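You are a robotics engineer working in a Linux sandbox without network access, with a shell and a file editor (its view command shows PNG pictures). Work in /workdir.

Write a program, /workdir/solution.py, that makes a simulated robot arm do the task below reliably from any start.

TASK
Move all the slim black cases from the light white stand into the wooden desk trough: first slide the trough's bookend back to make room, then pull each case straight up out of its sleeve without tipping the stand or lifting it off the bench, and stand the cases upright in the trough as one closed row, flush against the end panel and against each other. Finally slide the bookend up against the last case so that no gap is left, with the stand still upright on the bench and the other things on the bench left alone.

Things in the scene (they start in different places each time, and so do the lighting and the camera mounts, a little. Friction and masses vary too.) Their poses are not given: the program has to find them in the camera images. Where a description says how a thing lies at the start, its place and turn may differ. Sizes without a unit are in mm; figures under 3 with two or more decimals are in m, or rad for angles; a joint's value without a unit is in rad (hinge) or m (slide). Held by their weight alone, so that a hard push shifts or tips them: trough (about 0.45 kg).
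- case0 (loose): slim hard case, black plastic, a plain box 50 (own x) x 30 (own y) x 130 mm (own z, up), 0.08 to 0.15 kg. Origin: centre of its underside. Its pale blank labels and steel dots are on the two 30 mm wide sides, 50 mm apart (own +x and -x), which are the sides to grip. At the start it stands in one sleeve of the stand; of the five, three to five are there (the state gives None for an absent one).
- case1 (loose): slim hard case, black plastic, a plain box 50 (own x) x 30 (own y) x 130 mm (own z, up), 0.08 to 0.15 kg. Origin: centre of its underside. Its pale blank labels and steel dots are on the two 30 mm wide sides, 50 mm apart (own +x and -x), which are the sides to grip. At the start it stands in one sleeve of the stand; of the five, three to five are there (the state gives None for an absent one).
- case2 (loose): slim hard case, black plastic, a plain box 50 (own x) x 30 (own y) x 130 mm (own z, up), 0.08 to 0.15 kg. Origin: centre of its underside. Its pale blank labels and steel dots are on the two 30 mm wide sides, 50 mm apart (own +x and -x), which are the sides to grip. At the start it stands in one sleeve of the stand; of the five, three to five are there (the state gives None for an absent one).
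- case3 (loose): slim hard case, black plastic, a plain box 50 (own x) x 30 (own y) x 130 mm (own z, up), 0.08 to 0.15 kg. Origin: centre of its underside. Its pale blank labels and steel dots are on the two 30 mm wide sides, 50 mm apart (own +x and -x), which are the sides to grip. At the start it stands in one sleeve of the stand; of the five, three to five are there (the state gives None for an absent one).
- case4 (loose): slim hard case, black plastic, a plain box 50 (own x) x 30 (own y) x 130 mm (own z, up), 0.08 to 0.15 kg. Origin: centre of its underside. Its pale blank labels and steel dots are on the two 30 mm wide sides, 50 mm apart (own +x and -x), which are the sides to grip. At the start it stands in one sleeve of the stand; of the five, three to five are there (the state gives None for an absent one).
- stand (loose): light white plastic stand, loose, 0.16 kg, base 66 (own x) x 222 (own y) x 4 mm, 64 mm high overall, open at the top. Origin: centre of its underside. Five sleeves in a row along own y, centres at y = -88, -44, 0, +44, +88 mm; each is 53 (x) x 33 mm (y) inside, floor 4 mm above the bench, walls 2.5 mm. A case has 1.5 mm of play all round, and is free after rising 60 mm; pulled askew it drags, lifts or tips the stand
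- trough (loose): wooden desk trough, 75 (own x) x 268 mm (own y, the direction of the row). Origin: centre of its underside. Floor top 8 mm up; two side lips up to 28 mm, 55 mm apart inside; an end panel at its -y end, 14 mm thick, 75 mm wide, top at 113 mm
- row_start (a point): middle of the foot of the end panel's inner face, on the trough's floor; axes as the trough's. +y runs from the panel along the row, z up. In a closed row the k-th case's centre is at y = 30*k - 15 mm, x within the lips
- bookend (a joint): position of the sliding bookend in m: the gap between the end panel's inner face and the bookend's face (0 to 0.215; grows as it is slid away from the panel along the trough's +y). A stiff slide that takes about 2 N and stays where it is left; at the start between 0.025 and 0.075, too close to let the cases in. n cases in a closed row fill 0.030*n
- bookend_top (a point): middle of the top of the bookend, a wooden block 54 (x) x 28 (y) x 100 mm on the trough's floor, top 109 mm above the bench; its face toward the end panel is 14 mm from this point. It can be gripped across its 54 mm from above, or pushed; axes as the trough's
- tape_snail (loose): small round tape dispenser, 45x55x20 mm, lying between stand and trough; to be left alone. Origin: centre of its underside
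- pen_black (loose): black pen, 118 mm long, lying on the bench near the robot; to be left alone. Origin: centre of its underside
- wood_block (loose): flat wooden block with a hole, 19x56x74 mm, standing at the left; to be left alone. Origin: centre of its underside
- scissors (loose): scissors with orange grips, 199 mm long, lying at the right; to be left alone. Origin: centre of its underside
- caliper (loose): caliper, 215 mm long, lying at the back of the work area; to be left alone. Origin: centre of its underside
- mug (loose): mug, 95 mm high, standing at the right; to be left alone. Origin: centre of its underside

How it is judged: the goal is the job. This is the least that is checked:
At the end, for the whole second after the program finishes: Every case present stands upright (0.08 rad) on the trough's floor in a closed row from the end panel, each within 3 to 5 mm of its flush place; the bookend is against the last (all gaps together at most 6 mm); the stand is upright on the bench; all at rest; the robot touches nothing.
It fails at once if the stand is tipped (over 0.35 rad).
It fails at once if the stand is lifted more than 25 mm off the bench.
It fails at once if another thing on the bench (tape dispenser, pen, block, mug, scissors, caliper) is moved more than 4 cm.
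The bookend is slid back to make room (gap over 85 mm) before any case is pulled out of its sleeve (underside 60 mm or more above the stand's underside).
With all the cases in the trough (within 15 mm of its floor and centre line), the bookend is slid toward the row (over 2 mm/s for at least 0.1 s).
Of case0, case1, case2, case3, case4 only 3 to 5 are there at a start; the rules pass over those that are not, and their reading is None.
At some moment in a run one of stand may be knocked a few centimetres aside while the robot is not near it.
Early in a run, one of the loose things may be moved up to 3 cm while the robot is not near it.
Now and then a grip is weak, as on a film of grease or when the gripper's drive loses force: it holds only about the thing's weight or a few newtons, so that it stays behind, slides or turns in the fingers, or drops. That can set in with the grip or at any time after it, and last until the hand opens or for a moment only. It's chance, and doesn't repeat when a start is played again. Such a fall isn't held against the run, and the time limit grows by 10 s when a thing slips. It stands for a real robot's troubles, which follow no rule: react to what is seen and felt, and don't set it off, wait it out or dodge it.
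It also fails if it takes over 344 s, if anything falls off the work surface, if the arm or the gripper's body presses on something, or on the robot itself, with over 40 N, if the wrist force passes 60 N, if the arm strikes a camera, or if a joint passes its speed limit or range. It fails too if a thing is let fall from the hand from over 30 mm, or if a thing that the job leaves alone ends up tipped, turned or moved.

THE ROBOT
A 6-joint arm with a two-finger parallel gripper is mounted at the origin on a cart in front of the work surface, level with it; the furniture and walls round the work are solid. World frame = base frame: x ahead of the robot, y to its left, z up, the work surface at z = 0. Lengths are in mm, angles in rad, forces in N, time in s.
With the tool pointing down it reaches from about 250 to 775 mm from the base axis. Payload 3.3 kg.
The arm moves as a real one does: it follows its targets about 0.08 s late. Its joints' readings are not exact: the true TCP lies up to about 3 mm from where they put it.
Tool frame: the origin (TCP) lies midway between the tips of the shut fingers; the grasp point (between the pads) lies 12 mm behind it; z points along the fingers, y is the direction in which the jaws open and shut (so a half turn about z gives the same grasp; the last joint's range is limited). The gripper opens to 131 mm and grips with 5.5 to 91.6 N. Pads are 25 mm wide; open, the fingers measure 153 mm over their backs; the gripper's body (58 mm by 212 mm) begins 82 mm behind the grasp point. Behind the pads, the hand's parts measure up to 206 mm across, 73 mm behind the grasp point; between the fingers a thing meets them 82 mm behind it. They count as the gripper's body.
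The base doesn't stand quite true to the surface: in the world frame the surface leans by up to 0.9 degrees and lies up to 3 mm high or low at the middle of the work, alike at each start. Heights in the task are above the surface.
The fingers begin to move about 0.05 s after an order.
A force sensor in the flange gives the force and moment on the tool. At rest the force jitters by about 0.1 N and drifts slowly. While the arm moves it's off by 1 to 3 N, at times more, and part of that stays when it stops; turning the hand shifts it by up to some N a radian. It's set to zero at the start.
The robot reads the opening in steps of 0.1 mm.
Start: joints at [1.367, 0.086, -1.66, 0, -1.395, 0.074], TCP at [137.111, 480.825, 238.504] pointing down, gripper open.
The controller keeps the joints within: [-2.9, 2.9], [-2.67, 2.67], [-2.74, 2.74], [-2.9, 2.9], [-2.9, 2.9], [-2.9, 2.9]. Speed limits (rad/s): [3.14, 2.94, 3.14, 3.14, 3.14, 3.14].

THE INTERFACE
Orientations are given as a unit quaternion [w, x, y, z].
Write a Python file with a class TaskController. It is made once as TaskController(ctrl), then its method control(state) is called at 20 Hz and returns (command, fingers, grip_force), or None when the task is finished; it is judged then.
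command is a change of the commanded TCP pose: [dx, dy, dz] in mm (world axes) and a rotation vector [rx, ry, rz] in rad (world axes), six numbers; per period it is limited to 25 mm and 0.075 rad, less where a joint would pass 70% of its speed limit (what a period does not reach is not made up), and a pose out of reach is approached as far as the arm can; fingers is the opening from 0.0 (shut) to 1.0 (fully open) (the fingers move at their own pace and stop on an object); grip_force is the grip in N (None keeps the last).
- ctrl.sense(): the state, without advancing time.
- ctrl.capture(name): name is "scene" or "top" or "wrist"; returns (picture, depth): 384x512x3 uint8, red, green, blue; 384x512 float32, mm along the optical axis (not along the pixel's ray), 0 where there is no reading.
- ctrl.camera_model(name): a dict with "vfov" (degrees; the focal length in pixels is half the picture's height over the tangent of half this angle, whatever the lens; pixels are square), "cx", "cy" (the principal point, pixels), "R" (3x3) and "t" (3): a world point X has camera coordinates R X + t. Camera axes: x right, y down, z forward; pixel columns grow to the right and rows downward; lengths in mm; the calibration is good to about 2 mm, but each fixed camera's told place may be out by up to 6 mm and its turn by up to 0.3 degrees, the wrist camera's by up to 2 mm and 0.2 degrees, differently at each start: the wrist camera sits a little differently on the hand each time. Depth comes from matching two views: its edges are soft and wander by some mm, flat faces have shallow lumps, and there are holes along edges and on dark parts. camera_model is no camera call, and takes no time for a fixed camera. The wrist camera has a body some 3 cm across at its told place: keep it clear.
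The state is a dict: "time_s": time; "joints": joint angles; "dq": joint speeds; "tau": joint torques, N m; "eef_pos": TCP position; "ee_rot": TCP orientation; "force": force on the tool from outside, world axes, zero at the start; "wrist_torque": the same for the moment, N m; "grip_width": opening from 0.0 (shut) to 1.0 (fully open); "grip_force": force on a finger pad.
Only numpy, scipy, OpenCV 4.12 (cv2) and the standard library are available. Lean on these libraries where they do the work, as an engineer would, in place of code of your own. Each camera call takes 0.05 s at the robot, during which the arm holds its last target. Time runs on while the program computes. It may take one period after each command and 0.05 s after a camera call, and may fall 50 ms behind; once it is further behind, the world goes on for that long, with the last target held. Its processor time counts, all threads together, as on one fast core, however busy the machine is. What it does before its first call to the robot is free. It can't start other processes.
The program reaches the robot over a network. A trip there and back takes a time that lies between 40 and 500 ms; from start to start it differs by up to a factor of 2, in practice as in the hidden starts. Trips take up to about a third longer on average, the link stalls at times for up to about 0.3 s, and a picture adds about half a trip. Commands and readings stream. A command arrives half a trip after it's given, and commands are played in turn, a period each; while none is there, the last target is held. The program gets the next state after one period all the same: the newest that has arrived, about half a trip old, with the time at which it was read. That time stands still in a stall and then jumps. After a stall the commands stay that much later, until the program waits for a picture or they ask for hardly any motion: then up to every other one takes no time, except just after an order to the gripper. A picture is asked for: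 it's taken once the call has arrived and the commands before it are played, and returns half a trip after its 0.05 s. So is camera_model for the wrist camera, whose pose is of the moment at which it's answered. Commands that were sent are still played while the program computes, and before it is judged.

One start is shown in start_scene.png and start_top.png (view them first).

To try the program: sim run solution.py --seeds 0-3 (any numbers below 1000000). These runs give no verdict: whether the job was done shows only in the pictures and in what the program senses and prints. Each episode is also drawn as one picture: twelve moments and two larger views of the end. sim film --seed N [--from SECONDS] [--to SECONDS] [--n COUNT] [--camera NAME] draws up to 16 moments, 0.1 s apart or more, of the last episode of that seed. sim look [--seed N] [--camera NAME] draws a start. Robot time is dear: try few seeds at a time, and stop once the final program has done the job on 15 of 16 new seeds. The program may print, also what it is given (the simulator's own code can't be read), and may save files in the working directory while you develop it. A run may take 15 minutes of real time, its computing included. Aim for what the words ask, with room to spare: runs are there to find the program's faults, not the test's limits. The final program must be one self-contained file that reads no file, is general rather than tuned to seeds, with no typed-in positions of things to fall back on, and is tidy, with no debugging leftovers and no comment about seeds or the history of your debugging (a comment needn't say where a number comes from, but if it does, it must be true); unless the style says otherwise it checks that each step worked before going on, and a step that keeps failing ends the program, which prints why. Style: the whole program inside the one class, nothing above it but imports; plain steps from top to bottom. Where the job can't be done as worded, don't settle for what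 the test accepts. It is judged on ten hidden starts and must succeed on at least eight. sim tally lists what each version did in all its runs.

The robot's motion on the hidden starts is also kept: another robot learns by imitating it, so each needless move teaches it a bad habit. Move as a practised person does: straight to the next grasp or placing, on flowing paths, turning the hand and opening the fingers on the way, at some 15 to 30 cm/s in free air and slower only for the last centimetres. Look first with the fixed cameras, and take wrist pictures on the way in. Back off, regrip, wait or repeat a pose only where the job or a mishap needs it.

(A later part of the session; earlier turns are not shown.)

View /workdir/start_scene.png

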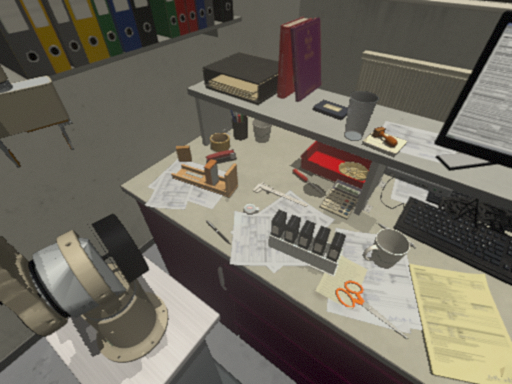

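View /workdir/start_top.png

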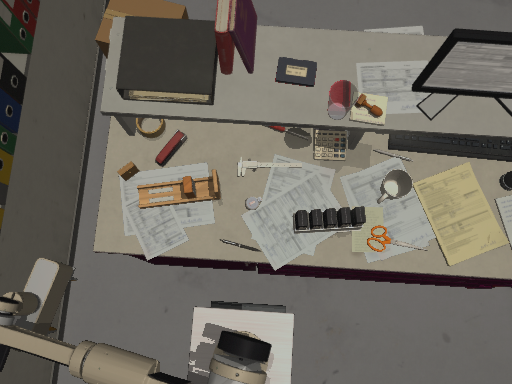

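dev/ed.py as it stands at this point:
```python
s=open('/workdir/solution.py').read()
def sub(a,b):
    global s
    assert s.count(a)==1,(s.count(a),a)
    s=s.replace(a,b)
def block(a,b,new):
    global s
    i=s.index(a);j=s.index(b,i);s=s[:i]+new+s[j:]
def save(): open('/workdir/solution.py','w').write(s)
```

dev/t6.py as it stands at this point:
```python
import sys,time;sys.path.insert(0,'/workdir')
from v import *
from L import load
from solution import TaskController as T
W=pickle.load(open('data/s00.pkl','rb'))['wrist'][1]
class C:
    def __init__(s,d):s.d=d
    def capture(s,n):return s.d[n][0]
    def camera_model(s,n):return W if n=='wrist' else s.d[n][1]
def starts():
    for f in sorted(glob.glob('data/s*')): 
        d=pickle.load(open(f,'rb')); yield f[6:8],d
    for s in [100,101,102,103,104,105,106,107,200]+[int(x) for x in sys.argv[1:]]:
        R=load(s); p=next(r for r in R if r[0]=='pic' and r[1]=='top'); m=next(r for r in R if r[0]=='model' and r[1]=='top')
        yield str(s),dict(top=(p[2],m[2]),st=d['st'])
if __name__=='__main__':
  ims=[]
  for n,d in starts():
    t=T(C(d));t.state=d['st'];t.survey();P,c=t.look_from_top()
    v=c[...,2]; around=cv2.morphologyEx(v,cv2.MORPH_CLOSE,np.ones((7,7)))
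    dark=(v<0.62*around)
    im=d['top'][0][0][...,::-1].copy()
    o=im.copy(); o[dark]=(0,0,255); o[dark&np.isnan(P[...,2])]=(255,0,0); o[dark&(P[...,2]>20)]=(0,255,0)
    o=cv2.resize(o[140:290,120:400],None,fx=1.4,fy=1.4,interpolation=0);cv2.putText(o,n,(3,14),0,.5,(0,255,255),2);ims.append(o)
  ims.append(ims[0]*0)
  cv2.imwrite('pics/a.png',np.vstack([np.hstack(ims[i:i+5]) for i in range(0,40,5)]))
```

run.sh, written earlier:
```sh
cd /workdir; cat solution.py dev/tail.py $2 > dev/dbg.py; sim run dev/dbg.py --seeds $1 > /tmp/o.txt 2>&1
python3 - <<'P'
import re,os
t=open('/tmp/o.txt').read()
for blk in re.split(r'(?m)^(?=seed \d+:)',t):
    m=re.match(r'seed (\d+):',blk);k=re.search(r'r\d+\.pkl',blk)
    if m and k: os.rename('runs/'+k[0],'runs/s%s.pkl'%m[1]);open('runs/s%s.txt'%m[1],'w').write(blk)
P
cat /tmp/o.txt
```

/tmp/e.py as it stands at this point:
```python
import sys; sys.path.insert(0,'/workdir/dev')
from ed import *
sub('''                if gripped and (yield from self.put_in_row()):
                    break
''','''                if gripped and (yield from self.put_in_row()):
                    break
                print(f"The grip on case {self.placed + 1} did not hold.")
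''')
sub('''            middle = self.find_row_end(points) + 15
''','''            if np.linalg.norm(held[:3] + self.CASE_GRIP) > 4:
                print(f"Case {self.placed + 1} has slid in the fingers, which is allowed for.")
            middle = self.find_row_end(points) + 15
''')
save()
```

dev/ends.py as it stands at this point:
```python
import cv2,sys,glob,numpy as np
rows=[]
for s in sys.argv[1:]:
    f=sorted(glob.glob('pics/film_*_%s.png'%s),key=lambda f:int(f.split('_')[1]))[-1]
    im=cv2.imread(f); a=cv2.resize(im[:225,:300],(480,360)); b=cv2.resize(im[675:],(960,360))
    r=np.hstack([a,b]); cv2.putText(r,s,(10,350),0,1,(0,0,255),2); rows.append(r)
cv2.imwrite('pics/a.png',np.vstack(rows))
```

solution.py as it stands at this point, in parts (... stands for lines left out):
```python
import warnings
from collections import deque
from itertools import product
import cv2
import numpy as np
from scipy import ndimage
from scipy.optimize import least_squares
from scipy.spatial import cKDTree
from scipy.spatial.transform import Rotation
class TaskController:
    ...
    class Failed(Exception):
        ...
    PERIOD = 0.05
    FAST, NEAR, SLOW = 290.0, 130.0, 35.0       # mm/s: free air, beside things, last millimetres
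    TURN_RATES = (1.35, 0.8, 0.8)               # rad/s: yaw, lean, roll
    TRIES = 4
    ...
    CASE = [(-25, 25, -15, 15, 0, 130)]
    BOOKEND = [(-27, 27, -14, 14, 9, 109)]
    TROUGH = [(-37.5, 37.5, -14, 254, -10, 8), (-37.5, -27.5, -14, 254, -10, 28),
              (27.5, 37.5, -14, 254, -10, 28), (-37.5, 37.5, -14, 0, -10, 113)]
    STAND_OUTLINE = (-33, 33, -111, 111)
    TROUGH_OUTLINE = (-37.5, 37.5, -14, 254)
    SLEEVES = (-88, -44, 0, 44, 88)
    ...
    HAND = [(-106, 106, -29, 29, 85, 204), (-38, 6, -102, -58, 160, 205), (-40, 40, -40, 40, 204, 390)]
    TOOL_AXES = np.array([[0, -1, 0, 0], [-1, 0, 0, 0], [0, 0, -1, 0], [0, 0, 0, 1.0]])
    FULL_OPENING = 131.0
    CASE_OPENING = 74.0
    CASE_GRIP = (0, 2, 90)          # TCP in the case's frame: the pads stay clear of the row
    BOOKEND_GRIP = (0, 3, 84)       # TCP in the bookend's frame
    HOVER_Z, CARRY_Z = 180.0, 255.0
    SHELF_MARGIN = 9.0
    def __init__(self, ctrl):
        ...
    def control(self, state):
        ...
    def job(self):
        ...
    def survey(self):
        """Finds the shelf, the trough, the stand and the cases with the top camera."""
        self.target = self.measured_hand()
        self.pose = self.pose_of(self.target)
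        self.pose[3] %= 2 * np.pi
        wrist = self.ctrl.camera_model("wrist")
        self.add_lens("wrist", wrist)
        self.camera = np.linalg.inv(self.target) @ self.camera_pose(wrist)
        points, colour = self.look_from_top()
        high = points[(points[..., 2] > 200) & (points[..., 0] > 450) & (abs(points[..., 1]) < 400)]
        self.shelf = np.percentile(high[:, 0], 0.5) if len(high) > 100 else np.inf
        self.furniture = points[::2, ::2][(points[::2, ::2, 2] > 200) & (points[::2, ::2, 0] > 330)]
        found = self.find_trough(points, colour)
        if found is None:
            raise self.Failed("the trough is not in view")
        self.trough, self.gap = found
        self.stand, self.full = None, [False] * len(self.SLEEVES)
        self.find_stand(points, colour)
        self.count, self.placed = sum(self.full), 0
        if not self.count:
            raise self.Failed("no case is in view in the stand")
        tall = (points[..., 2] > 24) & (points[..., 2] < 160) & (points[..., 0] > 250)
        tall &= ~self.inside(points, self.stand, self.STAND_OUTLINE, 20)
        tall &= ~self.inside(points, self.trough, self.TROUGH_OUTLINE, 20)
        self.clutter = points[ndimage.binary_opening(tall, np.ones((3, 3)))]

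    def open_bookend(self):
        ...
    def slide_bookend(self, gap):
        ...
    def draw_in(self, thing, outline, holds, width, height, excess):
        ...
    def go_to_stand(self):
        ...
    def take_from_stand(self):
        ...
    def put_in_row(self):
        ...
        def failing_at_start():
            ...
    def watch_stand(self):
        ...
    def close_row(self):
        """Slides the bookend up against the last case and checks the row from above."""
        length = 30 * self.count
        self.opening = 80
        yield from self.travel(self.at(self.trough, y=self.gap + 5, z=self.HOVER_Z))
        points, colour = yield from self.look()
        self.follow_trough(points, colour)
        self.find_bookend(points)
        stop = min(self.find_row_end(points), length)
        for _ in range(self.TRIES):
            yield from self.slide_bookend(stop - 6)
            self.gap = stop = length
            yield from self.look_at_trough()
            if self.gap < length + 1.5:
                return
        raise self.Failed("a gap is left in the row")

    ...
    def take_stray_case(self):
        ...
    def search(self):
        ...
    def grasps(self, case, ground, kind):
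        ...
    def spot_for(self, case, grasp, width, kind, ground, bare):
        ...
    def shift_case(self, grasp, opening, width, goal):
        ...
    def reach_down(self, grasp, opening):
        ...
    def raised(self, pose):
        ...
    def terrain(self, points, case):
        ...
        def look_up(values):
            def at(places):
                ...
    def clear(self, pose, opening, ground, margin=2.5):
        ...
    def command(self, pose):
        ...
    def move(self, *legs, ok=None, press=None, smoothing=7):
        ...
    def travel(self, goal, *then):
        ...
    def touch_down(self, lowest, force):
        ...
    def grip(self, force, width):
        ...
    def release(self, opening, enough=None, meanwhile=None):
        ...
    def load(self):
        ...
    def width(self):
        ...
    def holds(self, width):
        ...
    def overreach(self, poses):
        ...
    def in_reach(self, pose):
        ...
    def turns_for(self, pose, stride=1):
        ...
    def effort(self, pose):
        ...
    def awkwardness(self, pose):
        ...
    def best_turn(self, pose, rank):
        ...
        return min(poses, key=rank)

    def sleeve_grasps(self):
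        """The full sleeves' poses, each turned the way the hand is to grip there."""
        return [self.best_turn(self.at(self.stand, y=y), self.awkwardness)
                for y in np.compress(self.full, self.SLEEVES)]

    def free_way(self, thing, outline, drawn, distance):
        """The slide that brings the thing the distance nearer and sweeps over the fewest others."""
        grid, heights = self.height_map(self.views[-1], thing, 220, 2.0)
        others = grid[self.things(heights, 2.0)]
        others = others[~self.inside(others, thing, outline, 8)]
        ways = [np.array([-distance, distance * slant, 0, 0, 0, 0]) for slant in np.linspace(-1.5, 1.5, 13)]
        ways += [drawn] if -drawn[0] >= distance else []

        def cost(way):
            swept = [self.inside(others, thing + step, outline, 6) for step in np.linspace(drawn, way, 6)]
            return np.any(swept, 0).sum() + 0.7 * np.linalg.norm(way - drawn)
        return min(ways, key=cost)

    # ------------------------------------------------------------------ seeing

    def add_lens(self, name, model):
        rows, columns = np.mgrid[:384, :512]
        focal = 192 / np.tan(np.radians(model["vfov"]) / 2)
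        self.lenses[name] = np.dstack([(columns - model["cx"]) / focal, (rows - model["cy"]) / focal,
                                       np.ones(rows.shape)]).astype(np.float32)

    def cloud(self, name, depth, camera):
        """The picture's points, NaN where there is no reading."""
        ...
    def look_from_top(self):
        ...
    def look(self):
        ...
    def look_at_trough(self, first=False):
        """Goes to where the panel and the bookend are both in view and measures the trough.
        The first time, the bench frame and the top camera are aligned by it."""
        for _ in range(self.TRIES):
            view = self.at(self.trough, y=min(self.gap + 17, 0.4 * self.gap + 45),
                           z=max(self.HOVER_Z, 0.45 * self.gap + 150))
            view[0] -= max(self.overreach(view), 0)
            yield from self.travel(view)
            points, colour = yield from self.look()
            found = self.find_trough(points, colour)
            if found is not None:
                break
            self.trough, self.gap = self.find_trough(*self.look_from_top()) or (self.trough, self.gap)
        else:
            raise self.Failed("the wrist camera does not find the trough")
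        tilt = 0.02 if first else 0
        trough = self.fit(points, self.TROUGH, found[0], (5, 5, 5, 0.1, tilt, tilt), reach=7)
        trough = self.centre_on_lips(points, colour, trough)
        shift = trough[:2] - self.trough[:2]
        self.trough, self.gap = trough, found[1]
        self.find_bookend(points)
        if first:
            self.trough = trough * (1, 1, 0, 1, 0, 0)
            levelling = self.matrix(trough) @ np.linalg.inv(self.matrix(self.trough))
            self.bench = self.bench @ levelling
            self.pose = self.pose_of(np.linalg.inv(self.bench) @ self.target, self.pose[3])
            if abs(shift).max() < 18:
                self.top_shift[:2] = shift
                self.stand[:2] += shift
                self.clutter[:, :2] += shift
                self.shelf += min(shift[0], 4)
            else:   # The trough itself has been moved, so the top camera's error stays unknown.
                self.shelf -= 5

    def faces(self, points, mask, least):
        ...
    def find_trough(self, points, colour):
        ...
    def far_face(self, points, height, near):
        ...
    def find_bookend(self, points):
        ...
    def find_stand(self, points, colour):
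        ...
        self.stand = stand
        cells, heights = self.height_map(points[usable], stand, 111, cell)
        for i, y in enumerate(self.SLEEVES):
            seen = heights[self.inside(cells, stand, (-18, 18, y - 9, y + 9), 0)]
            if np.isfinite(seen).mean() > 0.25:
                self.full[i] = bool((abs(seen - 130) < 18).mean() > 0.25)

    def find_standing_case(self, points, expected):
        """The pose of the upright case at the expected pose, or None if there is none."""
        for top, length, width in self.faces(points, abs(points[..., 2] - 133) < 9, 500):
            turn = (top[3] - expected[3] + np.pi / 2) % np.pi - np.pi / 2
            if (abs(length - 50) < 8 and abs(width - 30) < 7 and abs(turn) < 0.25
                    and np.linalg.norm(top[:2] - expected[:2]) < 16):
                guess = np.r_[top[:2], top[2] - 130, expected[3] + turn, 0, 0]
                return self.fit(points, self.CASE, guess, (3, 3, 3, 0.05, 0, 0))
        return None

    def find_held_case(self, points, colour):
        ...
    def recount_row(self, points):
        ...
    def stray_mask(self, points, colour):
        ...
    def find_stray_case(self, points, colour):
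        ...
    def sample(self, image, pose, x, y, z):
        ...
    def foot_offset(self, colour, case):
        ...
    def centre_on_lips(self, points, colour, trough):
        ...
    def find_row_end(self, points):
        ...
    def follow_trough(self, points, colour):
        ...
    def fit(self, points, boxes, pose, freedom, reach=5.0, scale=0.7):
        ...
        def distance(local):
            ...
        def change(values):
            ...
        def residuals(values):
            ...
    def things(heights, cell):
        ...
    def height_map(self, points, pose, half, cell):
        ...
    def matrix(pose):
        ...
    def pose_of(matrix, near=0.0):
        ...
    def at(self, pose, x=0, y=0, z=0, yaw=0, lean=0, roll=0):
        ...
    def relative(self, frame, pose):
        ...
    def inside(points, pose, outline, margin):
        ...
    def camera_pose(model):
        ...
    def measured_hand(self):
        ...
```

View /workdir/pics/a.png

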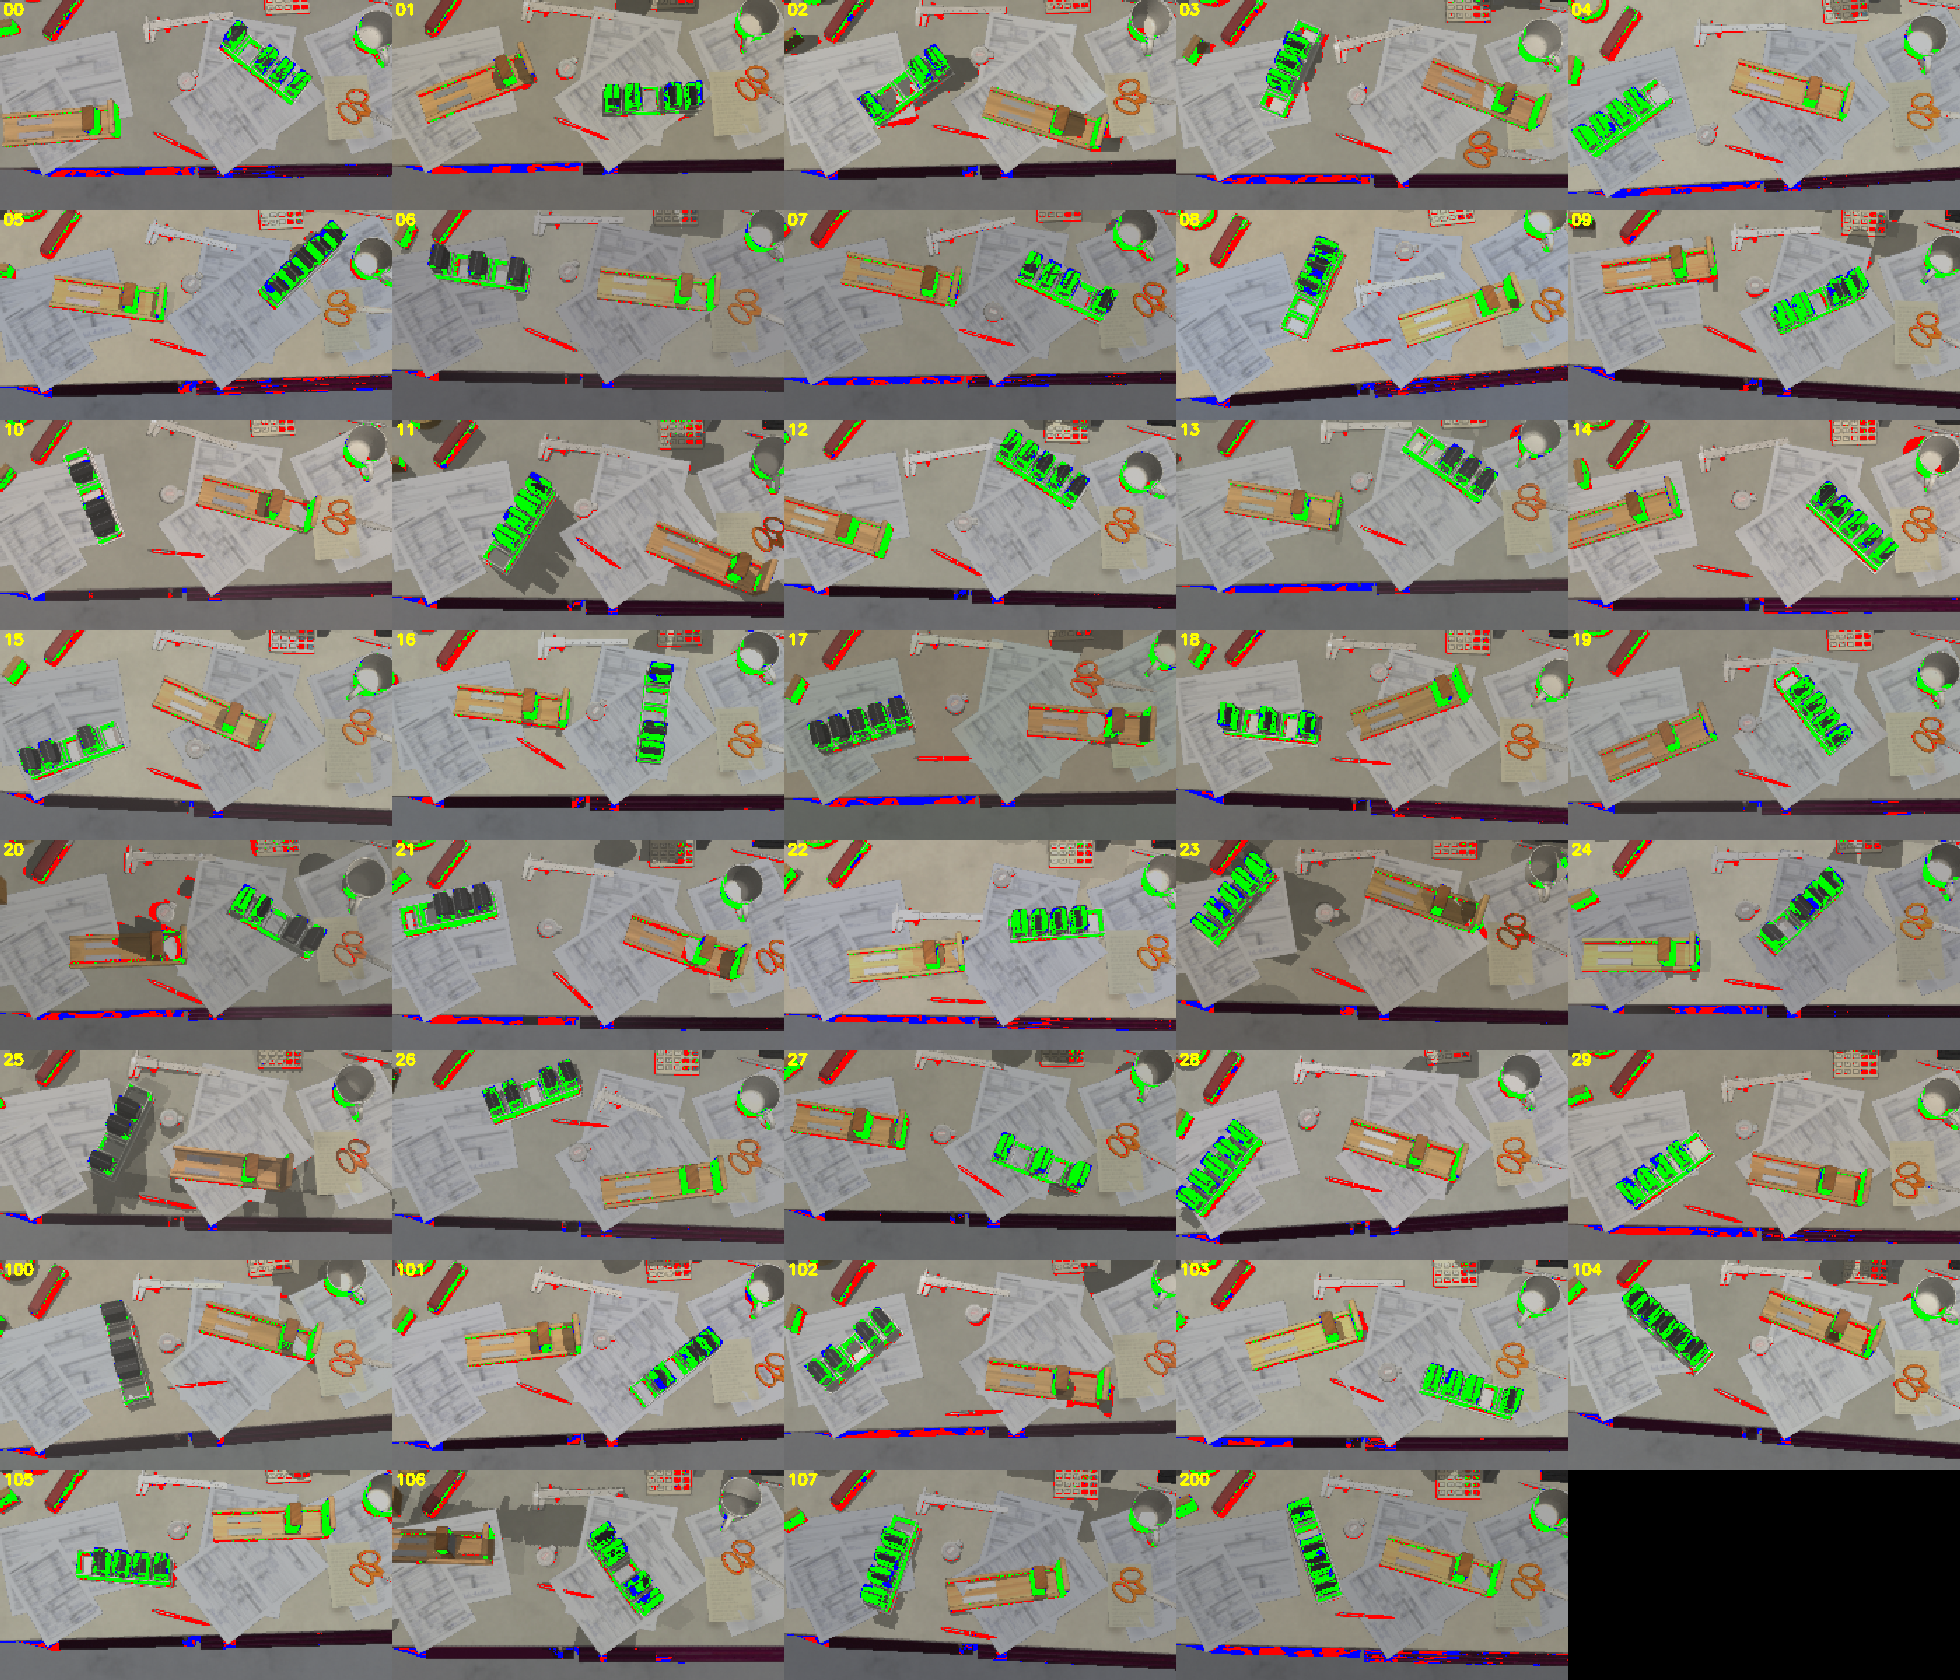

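```bash
cd /workdir/dev && cat > /tmp/e.py <<'P'
import sys; sys.path.insert(0,'/workdir/dev')
from ed import *
sub('''        self.clutter = points[ndimage.binary_opening(tall, np.ones((3, 3)))]
''','''        self.clutter = points[ndimage.binary_opening(tall, np.ones((3, 3)))]
        self.oddments = self.find_oddments(points, colour)
''')
sub('''                self.clutter[:, :2] += shift
''','''                self.clutter[:, :2] += shift
                self.oddments[:, :2] += shift
''')
block('    def free_way(','    # ------------------------------------------------------------------ seeing','''    def free_way(self, thing, outline, drawn, distance):
        """The slide that brings the thing the distance nearer and keeps clearest of all others."""
        grid, heights = self.height_map(self.views[-1], thing, 220, 2.0)
        others = np.concatenate([grid[self.things(heights, 2.0)], self.clutter, self.oddments,
                                 self.find_oddments(*self.look_from_top())])
        others = others[self.inside(others, thing, outline, 2 * distance + 20)
                        & ~self.inside(others, thing, outline, 8)]
        ways = [np.array([-distance, distance * slant, 0, 0, 0, 0]) for slant in np.linspace(-2, 2, 17)]
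        ways += [drawn] if -drawn[0] >= distance else []

        def cost(way):
            steps = np.linspace(drawn, way, 7)[1:]
            swept = [np.any([self.inside(others, thing + step, outline, margin) for step in steps], 0).sum()
                     for margin in (0, 5, 10)]
            return np.dot(swept, (3, 1.5, 0.5)) + np.linalg.norm(way - drawn)
        return min(ways, key=cost)

''')
sub('''    def find_standing_case(''','''    def find_oddments(self, points, colour):
        """The points of the low things in a top picture, apart from the stand and the trough.
        Those too thin to show in depth are dark lines or brightly coloured."""
        _, saturation, value = cv2.split(colour)
        height = points[..., 2]
        dark = value < 0.62 * cv2.morphologyEx(value, cv2.MORPH_CLOSE, np.ones((7, 7)))
        raised = ndimage.binary_opening(height > 14, np.ones((3, 3)))
        spots = points[(dark | raised | (saturation > 130)) & (abs(height - 10) < 18)]
        return spots[~self.inside(spots, self.stand, self.STAND_OUTLINE, 12)
                     & ~self.inside(spots, self.trough, self.TROUGH_OUTLINE, 12)]

    def find_standing_case(''')
save()
P
python3 /tmp/e.py; cd ..; cat > dev/t7.py <<'P'
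from t6 import *
ims=[]
for n,d in starts():
    t=T(C(d));t.state=d['st'];t.survey();t.trough[3]=t.trough[3]
    P,c=t.look_from_top(); Q=P.copy(); Q[(Q[...,2]<20)|t.inside(Q,t.stand,t.STAND_OUTLINE,25)]=np.nan
    ex=max(map(t.overreach,t.sleeve_grasps())); room=30*t.count+22
    et=max(t.overreach(t.at(t.trough,y=y)) for y in (17,room+17))
    for thing,o,e in((t.stand,t.STAND_OUTLINE,ex),(t.trough,t.TROUGH_OUTLINE,et)):
        if e<=-4: continue
        Q=P.copy(); Q[(Q[...,2]<20)|t.inside(Q,thing,o,25)]=np.nan; t.views.append(Q)
        t0=time.process_time();way=t.free_way(thing,o,np.zeros(6),e+12);print(n,round(e),way[:2].round(),round(time.process_time()-t0,2))
        (im,dep),m=d['top'];im=cv2.resize(im[...,::-1],None,fx=2,fy=2);fo=192/np.tan(np.radians(m['vfov'])/2)
        def pr(X): X=X@m['R'].T+m['t']; return ((X[:,:2]/X[:,2:]*fo+[m['cx'],m['cy']])*2+.5).round().astype(np.int32)
        for u,v in pr(t.oddments): cv2.circle(im,(int(u),int(v)),0,(0,0,255))
        for p,col in((thing,(255,0,0)),(thing+way,(0,255,0))):
            cv2.polylines(im,[pr(np.array([t.at(p,x,y,3)[:3] for x,y in((o[0],o[2]),(o[1],o[2]),(o[1],o[3]),(o[0],o[3]))]))],True,col)
        im=im[270:560,240:790].copy();cv2.putText(im,n,(3,20),0,.7,(0,255,255),2);ims.append(im)
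while len(ims)%4: ims.append(ims[0]*0)
cv2.imwrite('pics/a.png',np.vstack([np.hstack(ims[i:i+4]) for i in range(0,len(ims),4)]))
P
python3 dev/t7.py
```

View /workdir/pics/a.png

```text
00 17 [-29.0   7.0] 0.01
05 41 [-53.0  26.0] 0.02
08 10 [-22.0   0.0] 0.01
09 6 [-18.0   0.0] 0.01
10 0 [-12.0   0.0] 0.01
12 59 [-71.0   0.0] 0.02
13 -2 [-10.0   0.0] 0.01
16 2 [-14.0   0.0] 0.01
18 0 [-12.0   0.0] 0.01
21 2 [-14.0   0.0] 0.01
23 21 [-33.0   0.0] 0.01
23 12 [-24.0   6.0] 0.01
24 -3 [-9.0  0.0] 0.01
26 62 [-74.0  93.0] 0.02
100 17 [-29.0   0.0] 0.01
103 -4 [-8.0  0.0] 0.01
104 16 [-28.0   7.0] 0.01
200 37 [-49.0  36.0] 0.02
```

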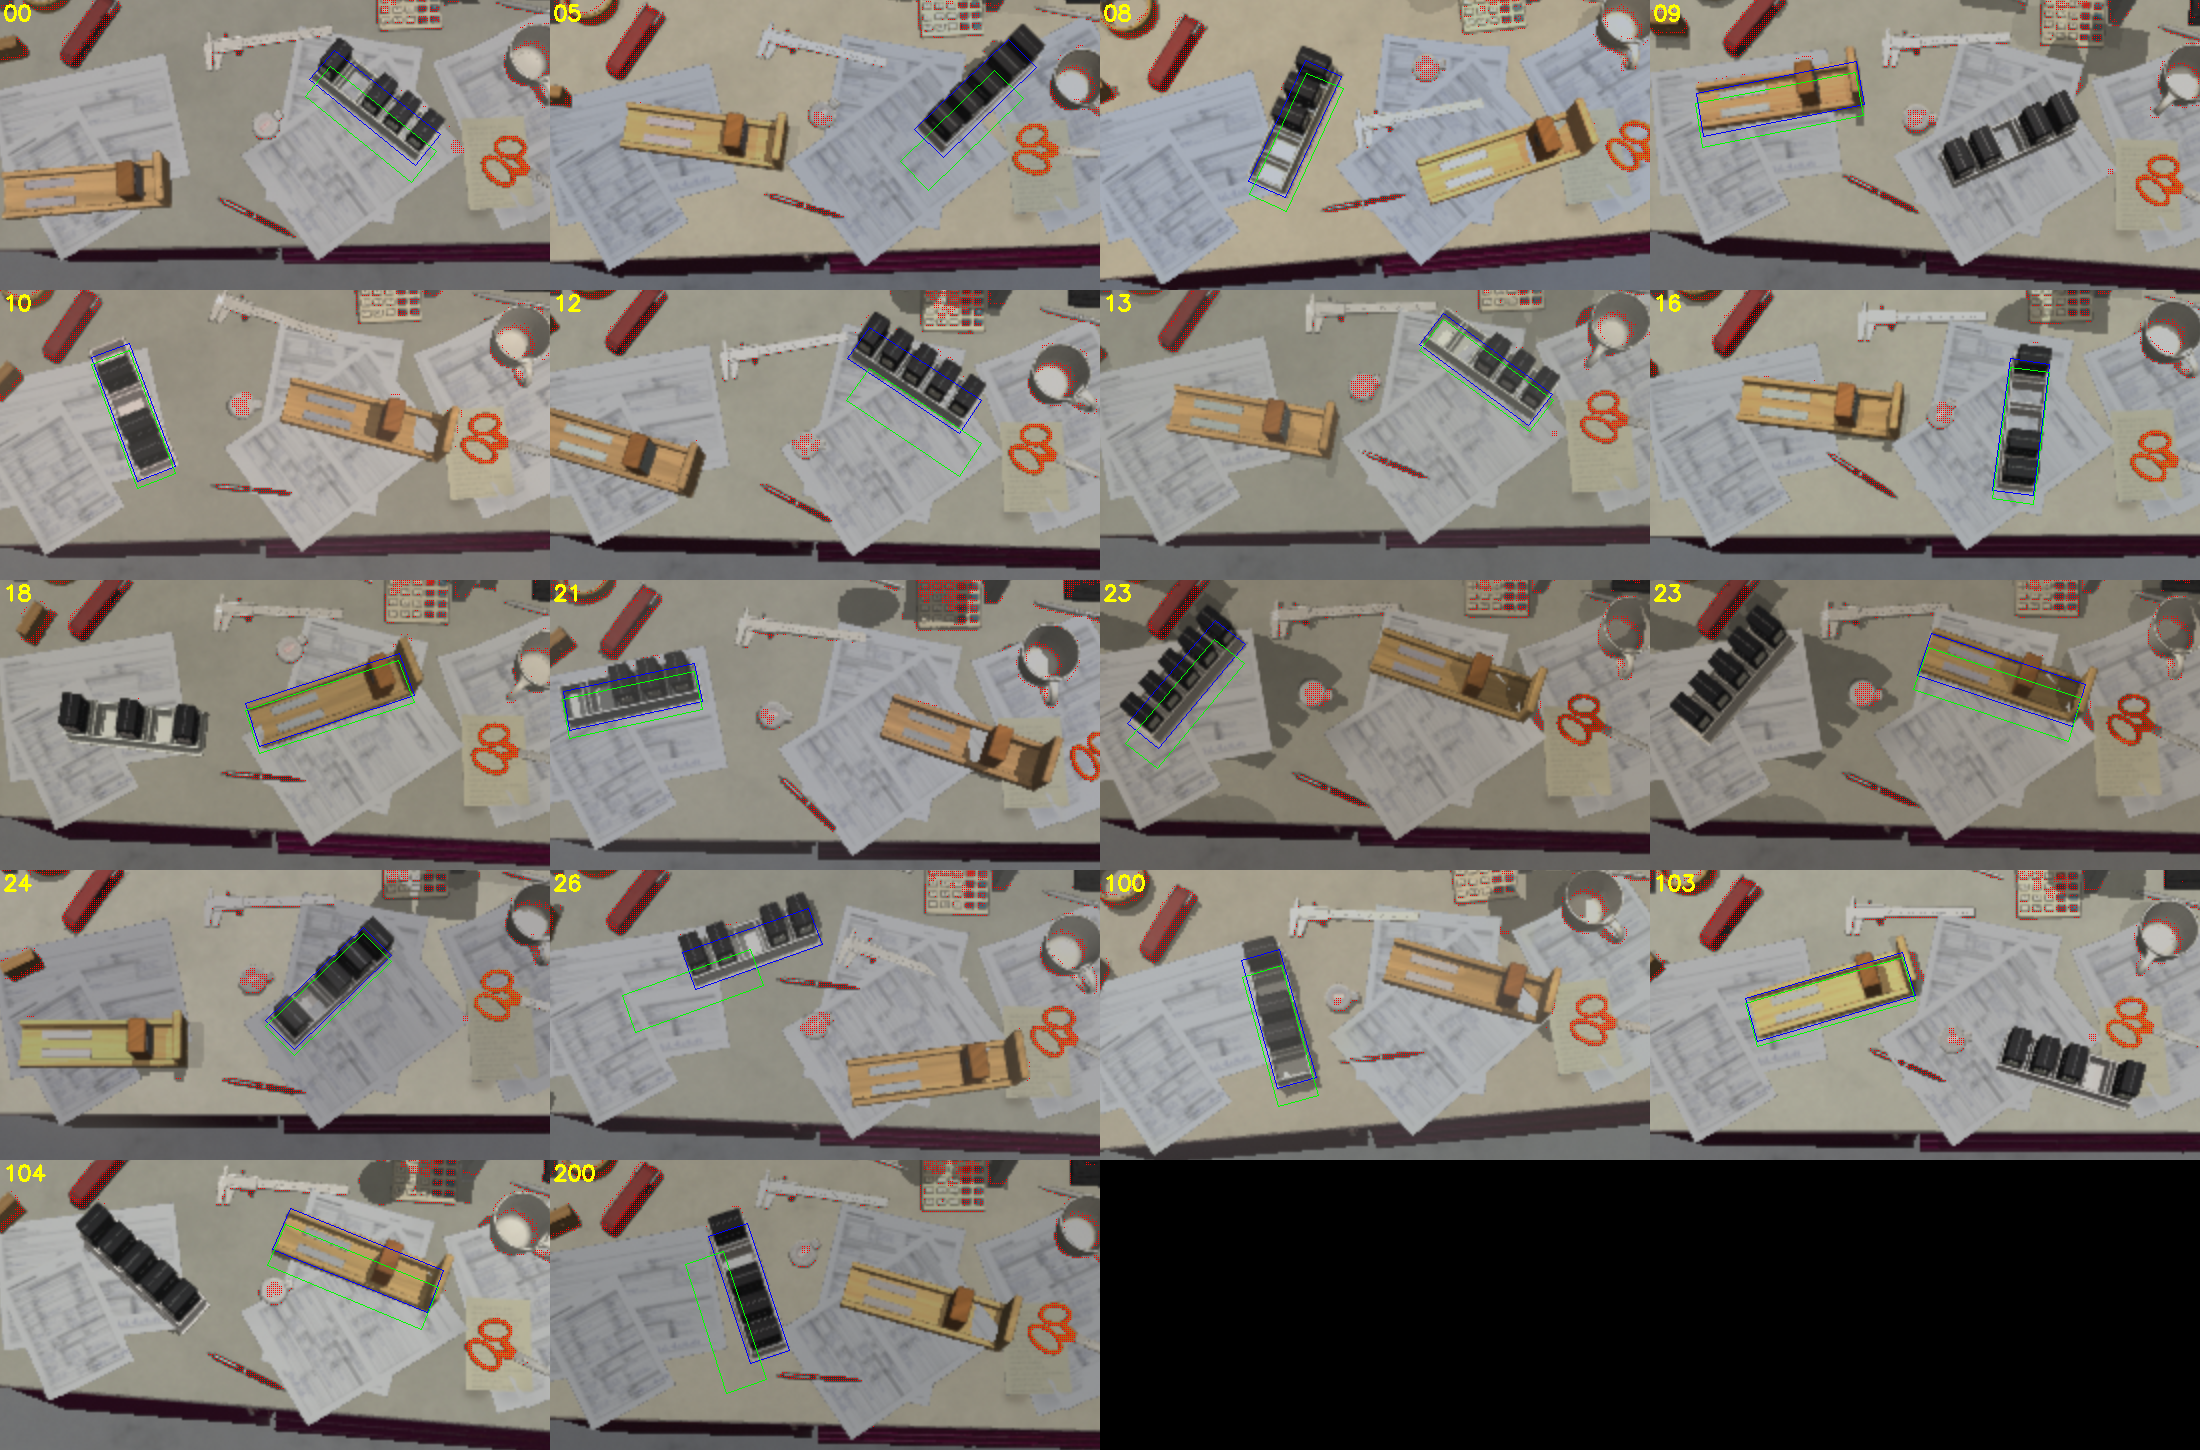

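```bash
cd /workdir/dev && cat > /tmp/e.py <<'P'
import sys; sys.path.insert(0,'/workdir/dev')
from ed import *
sub('''        grid, heights = self.height_map(self.views[-1], thing, 220, 2.0)
        others = np.concatenate([grid[self.things(heights, 2.0)], self.clutter, self.oddments,
''','''        grid, heights = self.height_map(self.views[-1], thing, 320, 2.0)
        taken = self.things(heights, 2.0) | self.inside(grid, self.stand, self.STAND_OUTLINE, 0)
        taken |= self.inside(grid, self.trough, self.TROUGH_OUTLINE, 0)
        others = np.concatenate([grid[taken], self.clutter, self.oddments,
''')
sub('''                     for margin in (0, 5, 10)]
            return np.dot(swept, (3, 1.5, 0.5)) + np.linalg.norm(way - drawn)''','''                     for margin in (0, 6, 14)]
            return np.dot(swept, (3, 2, 0.5)) + np.linalg.norm(way - drawn)''')
save()
P
python3 /tmp/e.py; cd ..; python3 dev/t7.py; bash dev/run.sh 200 /tmp/y.py | cut -c1-200;  bash dev/run.sh 12,23 | cut -c1-200 | grep -v "find_row_end\|find_standing"; sim tally | tail -4
```

```text
00 17 [-29.0   7.0] 0.02
05 41 [-53.0  26.0] 0.02
08 10 [-22.0   0.0] 0.02
09 6 [-18.0   0.0] 0.02
10 0 [-12.0   0.0] 0.02
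12 59 [-71.0  18.0] 0.02
13 -2 [-10.0   0.0] 0.02
16 2 [-14.0   0.0] 0.02
18 0 [-12.0   0.0] 0.02
21 2 [-14.0   0.0] 0.02
23 21 [-33.0   0.0] 0.02
23 12 [-24.0  12.0] 0.02
24 -3 [-9.0  0.0] 0.02
26 62 [-74.0  93.0] 0.02
100 17 [-29.0   0.0] 0.02
103 -4 [-8.0  4.0] 0.02
104 16 [-28.0   7.0] 0.02
200 37 [-49.0  36.0] 0.02
seed 200: ran (17.47 s, 0.17 s of it while the program computed)
  peaks (forces smoothed over 0.04 s; joint_speed as a share of its limit): {'wrist_N': 17.72, 'joint_speed': 0.34}
  printed:
    LOG r25317640192.pkl
    0.00   find_stand [506.9   76.14   0.   110.21   0.     0.  ] [1 0 1 1 1] [64ms]
    0.00 > look_at_trough
    3.84   find_bookend 58.72 [0ms]
    3.84 < look_at_trough [ 456.83 -293.55   -0.    -15.42    0.     -0.  ] gap 58.72 shelf 666 shift [0. 0.] lean [-0.27 -0.17]
    3.84 > slide_bookend
    9.79   find_stand [510.46  83.84   0.   110.21   0.     0.  ] [1 0 1 1 1] [68ms]
    9.79 > draw_in
    13.68 < draw_in [457.33 110.41   0.   110.21   0.     0.  ]
    15.23   find_standing_case [374.22  79.27  -0.36 110.54   0.     0.  ] [8ms]
seed 200 drawn, picture: /workdir/pics/film_69_200.png
1 run
seed 12: ran (64.2 s, 0.39 s of it while the program computed)
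  peaks (forces smoothed over 0.04 s; joint_speed as a share of its limit): {'wrist_N': 17.59, 'joint_speed': 0.33}
  printed:
    LOG r25336279392.pkl
    0.00   find_stand [ 572.49 -182.22    0.    147.1     0.      0.  ] [1 1 1 1 1] [71ms]
    0.00 > look_at_trough
    3.21   find_bookend 63.06 [0ms]
    3.21 < look_at_trough [401.49 174.37  -0.   -15.67  -0.    -0.  ] gap 63.06 shelf 671 shift [-2.55 -6.29] lean [-0.3   0.26]
    3.21 > slide_bookend
    9.38   find_stand [ 569.94 -188.5     0.    147.1     0.      0.  ] [1 1 1 1 1] [59ms]
    9.38 > draw_in
    13.39 < draw_in [ 501.68 -171.44    0.    147.1     0.      0.  ]
    19.00   find_held_case [  0.5   -2.07 -88.78   0.     0.23  -0.06] [12ms]
    21.05   find_stand [ 501.68 -171.44    0.    147.1     0.      0.  ] [0 1 1 1 1] [56ms]
    27.48   find_held_case [  0.25  -2.39 -89.2    0.     0.28  -0.06] [16ms]
    29.57   find_stand [ 501.68 -171.44    0.    147.1     0.      0.  ] [0 0 1 1 1] [60ms]
    36.69   find_held_case [  0.52  -2.87 -88.88   0.     0.19  -0.5 ] [16ms]
    38.74   find_stand [ 504.11 -173.2     0.    144.1     0.      0.  ] [0 0 0 1 1] [56ms]
    45.99   find_held_case [  0.23  -1.74 -89.22   0.     0.41  -0.19] [12ms]
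    48.09   find_stand [ 504.11 -173.2     0.    144.1     0.      0.  ] [0 0 0 0 1] [56ms]
    55.79   find_held_case [  1.4   -2.7  -89.03   0.     0.26  -0.69] [16ms]
    59.17   find_bookend 169.72 [0ms]
    59.17 > slide_bookend
    61.58 > look_at_trough
    62.86   find_bookend 150.88 [4ms]
    62.86 < look_at_trough [400.57 169.37  -0.38 -15.29   0.     0.  ] gap 150.88 shelf 671 shift [-2.55 -6.29] lean [-0.3   0.26]
    Done: 5 cases stand in a closed row.
seed 23: ran (69.86 s, 0.4 s of it while the program computed)
  peaks (forces smoothed over 0.04 s; joint_speed as a share of its limit): {'wrist_N': 15.64, 'joint_speed': 0.26}
  printed:
    LOG r25336272525.pkl
    0.00   find_stand [528.82 253.69   0.    52.98   0.     0.  ] [1 1 1 1 1] [72ms]
    0.00 > look_at_trough
    3.79   find_bookend 72.64 [0ms]
    3.79 < look_at_trough [ 507.69 -292.32   -0.    -18.58    0.     -0.  ] gap 72.64 shelf 669 shift [-3.51  5.11] lean [-0.22 -0.31]
    3.79 > draw_in
    7.06 < draw_in [ 481.96 -266.59    0.    -18.58    0.      0.  ]
    7.06 > look_at_trough
    8.61   find_bookend 73.83 [4ms]
    8.61 < look_at_trough [ 481.33 -267.46   -0.53  -18.49    0.      0.  ] gap 73.83 shelf 669 shift [-3.51  5.11] lean [-0.22 -0.31]
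    8.61 > slide_bookend
    14.26   find_stand [523.5  256.41   0.    52.98   0.     0.  ] [1 1 1 1 1] [60ms]
    14.26 > draw_in
    17.72 < draw_in [494.65 249.2    0.    52.98   0.     0.  ]
    22.28 WEAK 6.8 N w 50.0 z 269
    22.32 weak over 16.0 N w 49.8 z 269
    24.08   find_held_case [  0.02  -1.81 -93.5    0.     0.88  -0.25] [16ms]
    26.18   find_stand [496.46 251.6    0.    52.98   0.     0.  ] [1 1 1 1 0] [59ms]
    33.86   find_held_case [ -0.64  -3.52 -89.51   0.    -0.32   0.37] [16ms]
    36.00   find_stand [496.46 251.6    0.    52.98   0.     0.  ] [1 1 1 0 0] [55ms]
    43.34   find_held_case [ -0.64  -2.87 -89.48   0.    -0.15   0.25] [12ms]
    45.50   find_stand [496.46 251.6    0.    52.98   0.     0.  ] [1 1 0 0 0] [56ms]
    52.46   find_held_case [ -0.53  -2.73 -89.51   0.    -0.39   0.19] [12ms]
    54.60   find_stand [498.86 249.79   0.    52.98   0.     0.  ] [1 0 0 0 0] [60ms]
    61.26   find_held_case [ -0.46  -2.86 -89.4    0.    -0.33   0.44] [16ms]
    64.80   find_bookend 168.16 [0ms]
    64.80 > slide_bookend
    67.20 > look_at_trough
    68.50   find_bookend 151.14 [0ms]
    68.50 < look_at_trough [ 482.72 -264.83   -0.99  -18.21    0.      0.  ] gap 151.14 shelf 669 shift [-3.51  5.11] lean [-0.22 -0.31]
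    Done: 5 cases stand in a closed row.
seed 12 drawn, picture: /workdir/pics/film_71_12.png
seed 23 drawn, picture: /workdir/pics/film_71_23.png
2 run
version 15, dev/dbg.py: 1 runs, on seeds 200; peak wrist force 17 N, highest fall 0 mm, largest shift of a thing to be left alone 19 mm
version 16, dev/dbg.py: 1 runs, on seeds 200; peak wrist force 18 N, highest fall 0 mm, largest shift of a thing to be left alone 0 mm
version 17, dev/dbg.py: 2 runs, on seeds 12,23; peak wrist force 18 N, highest fall 0 mm, largest shift of a thing to be left alone 0 mm
The program as it stands hasn't run.
```

```bash
cd /workdir; sed -i 's/if self.gap < length + 1.5:/if self.gap < length + 2.5:/' solution.py; sim run solution.py --seeds 210-215 | grep -v "drawn\|printed"; sim tally | tail -1; python3 dev/ends.py 210 211 212 213 214 215
```

View /workdir/pics/a.png

```text
seed 210: ran (43.47 s, 0.27 s of it while the program computed)
  peaks (forces smoothed over 0.04 s; joint_speed as a share of its limit): {'wrist_N': 16.81, 'joint_speed': 0.29}
    Done: 3 cases stand in a closed row.
seed 211: ran (41.2 s, 0.23 s of it while the program computed)
  peaks (forces smoothed over 0.04 s; joint_speed as a share of its limit): {'wrist_N': 18.93, 'joint_speed': 0.31}
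    Done: 3 cases stand in a closed row.
seed 212: ran (58.23 s, 0.32 s of it while the program computed)
  peaks (forces smoothed over 0.04 s; joint_speed as a share of its limit): {'wrist_N': 32.84, 'joint_speed': 0.3}
    Case 1 has slid in the fingers, which is allowed for.
    Done: 5 cases stand in a closed row.
seed 213: ran (61.8 s, 0.23 s of it while the program computed)
  peaks (forces smoothed over 0.04 s; joint_speed as a share of its limit): {'wrist_N': 16.94, 'joint_speed': 0.32}
    Done: 5 cases stand in a closed row.
seed 214: stopped at 5.27 s: the force at the wrist passed 60 N (5.27 s, 0.08 s of it while the program computed)
  peaks (forces smoothed over 0.04 s; joint_speed as a share of its limit): {'wrist_N': 64.84, 'joint_speed': 0.27}
seed 215: ran (58.87 s, 0.32 s of it while the program computed)
  peaks (forces smoothed over 0.04 s; joint_speed as a share of its limit): {'wrist_N': 15.1, 'joint_speed': 0.48}
    Case 2 has slid in the fingers, which is allowed for.
    Case 3 has slid in the fingers, which is allowed for.
    Case 4 has slid in the fingers, which is allowed for.
    Done: 4 cases stand in a closed row.
6 run
version 18, solution.py as it stands: 6 runs, on seeds 210-215; peak wrist force 65 N, highest fall 0 mm, largest shift of a thing to be left alone 1 mm
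```

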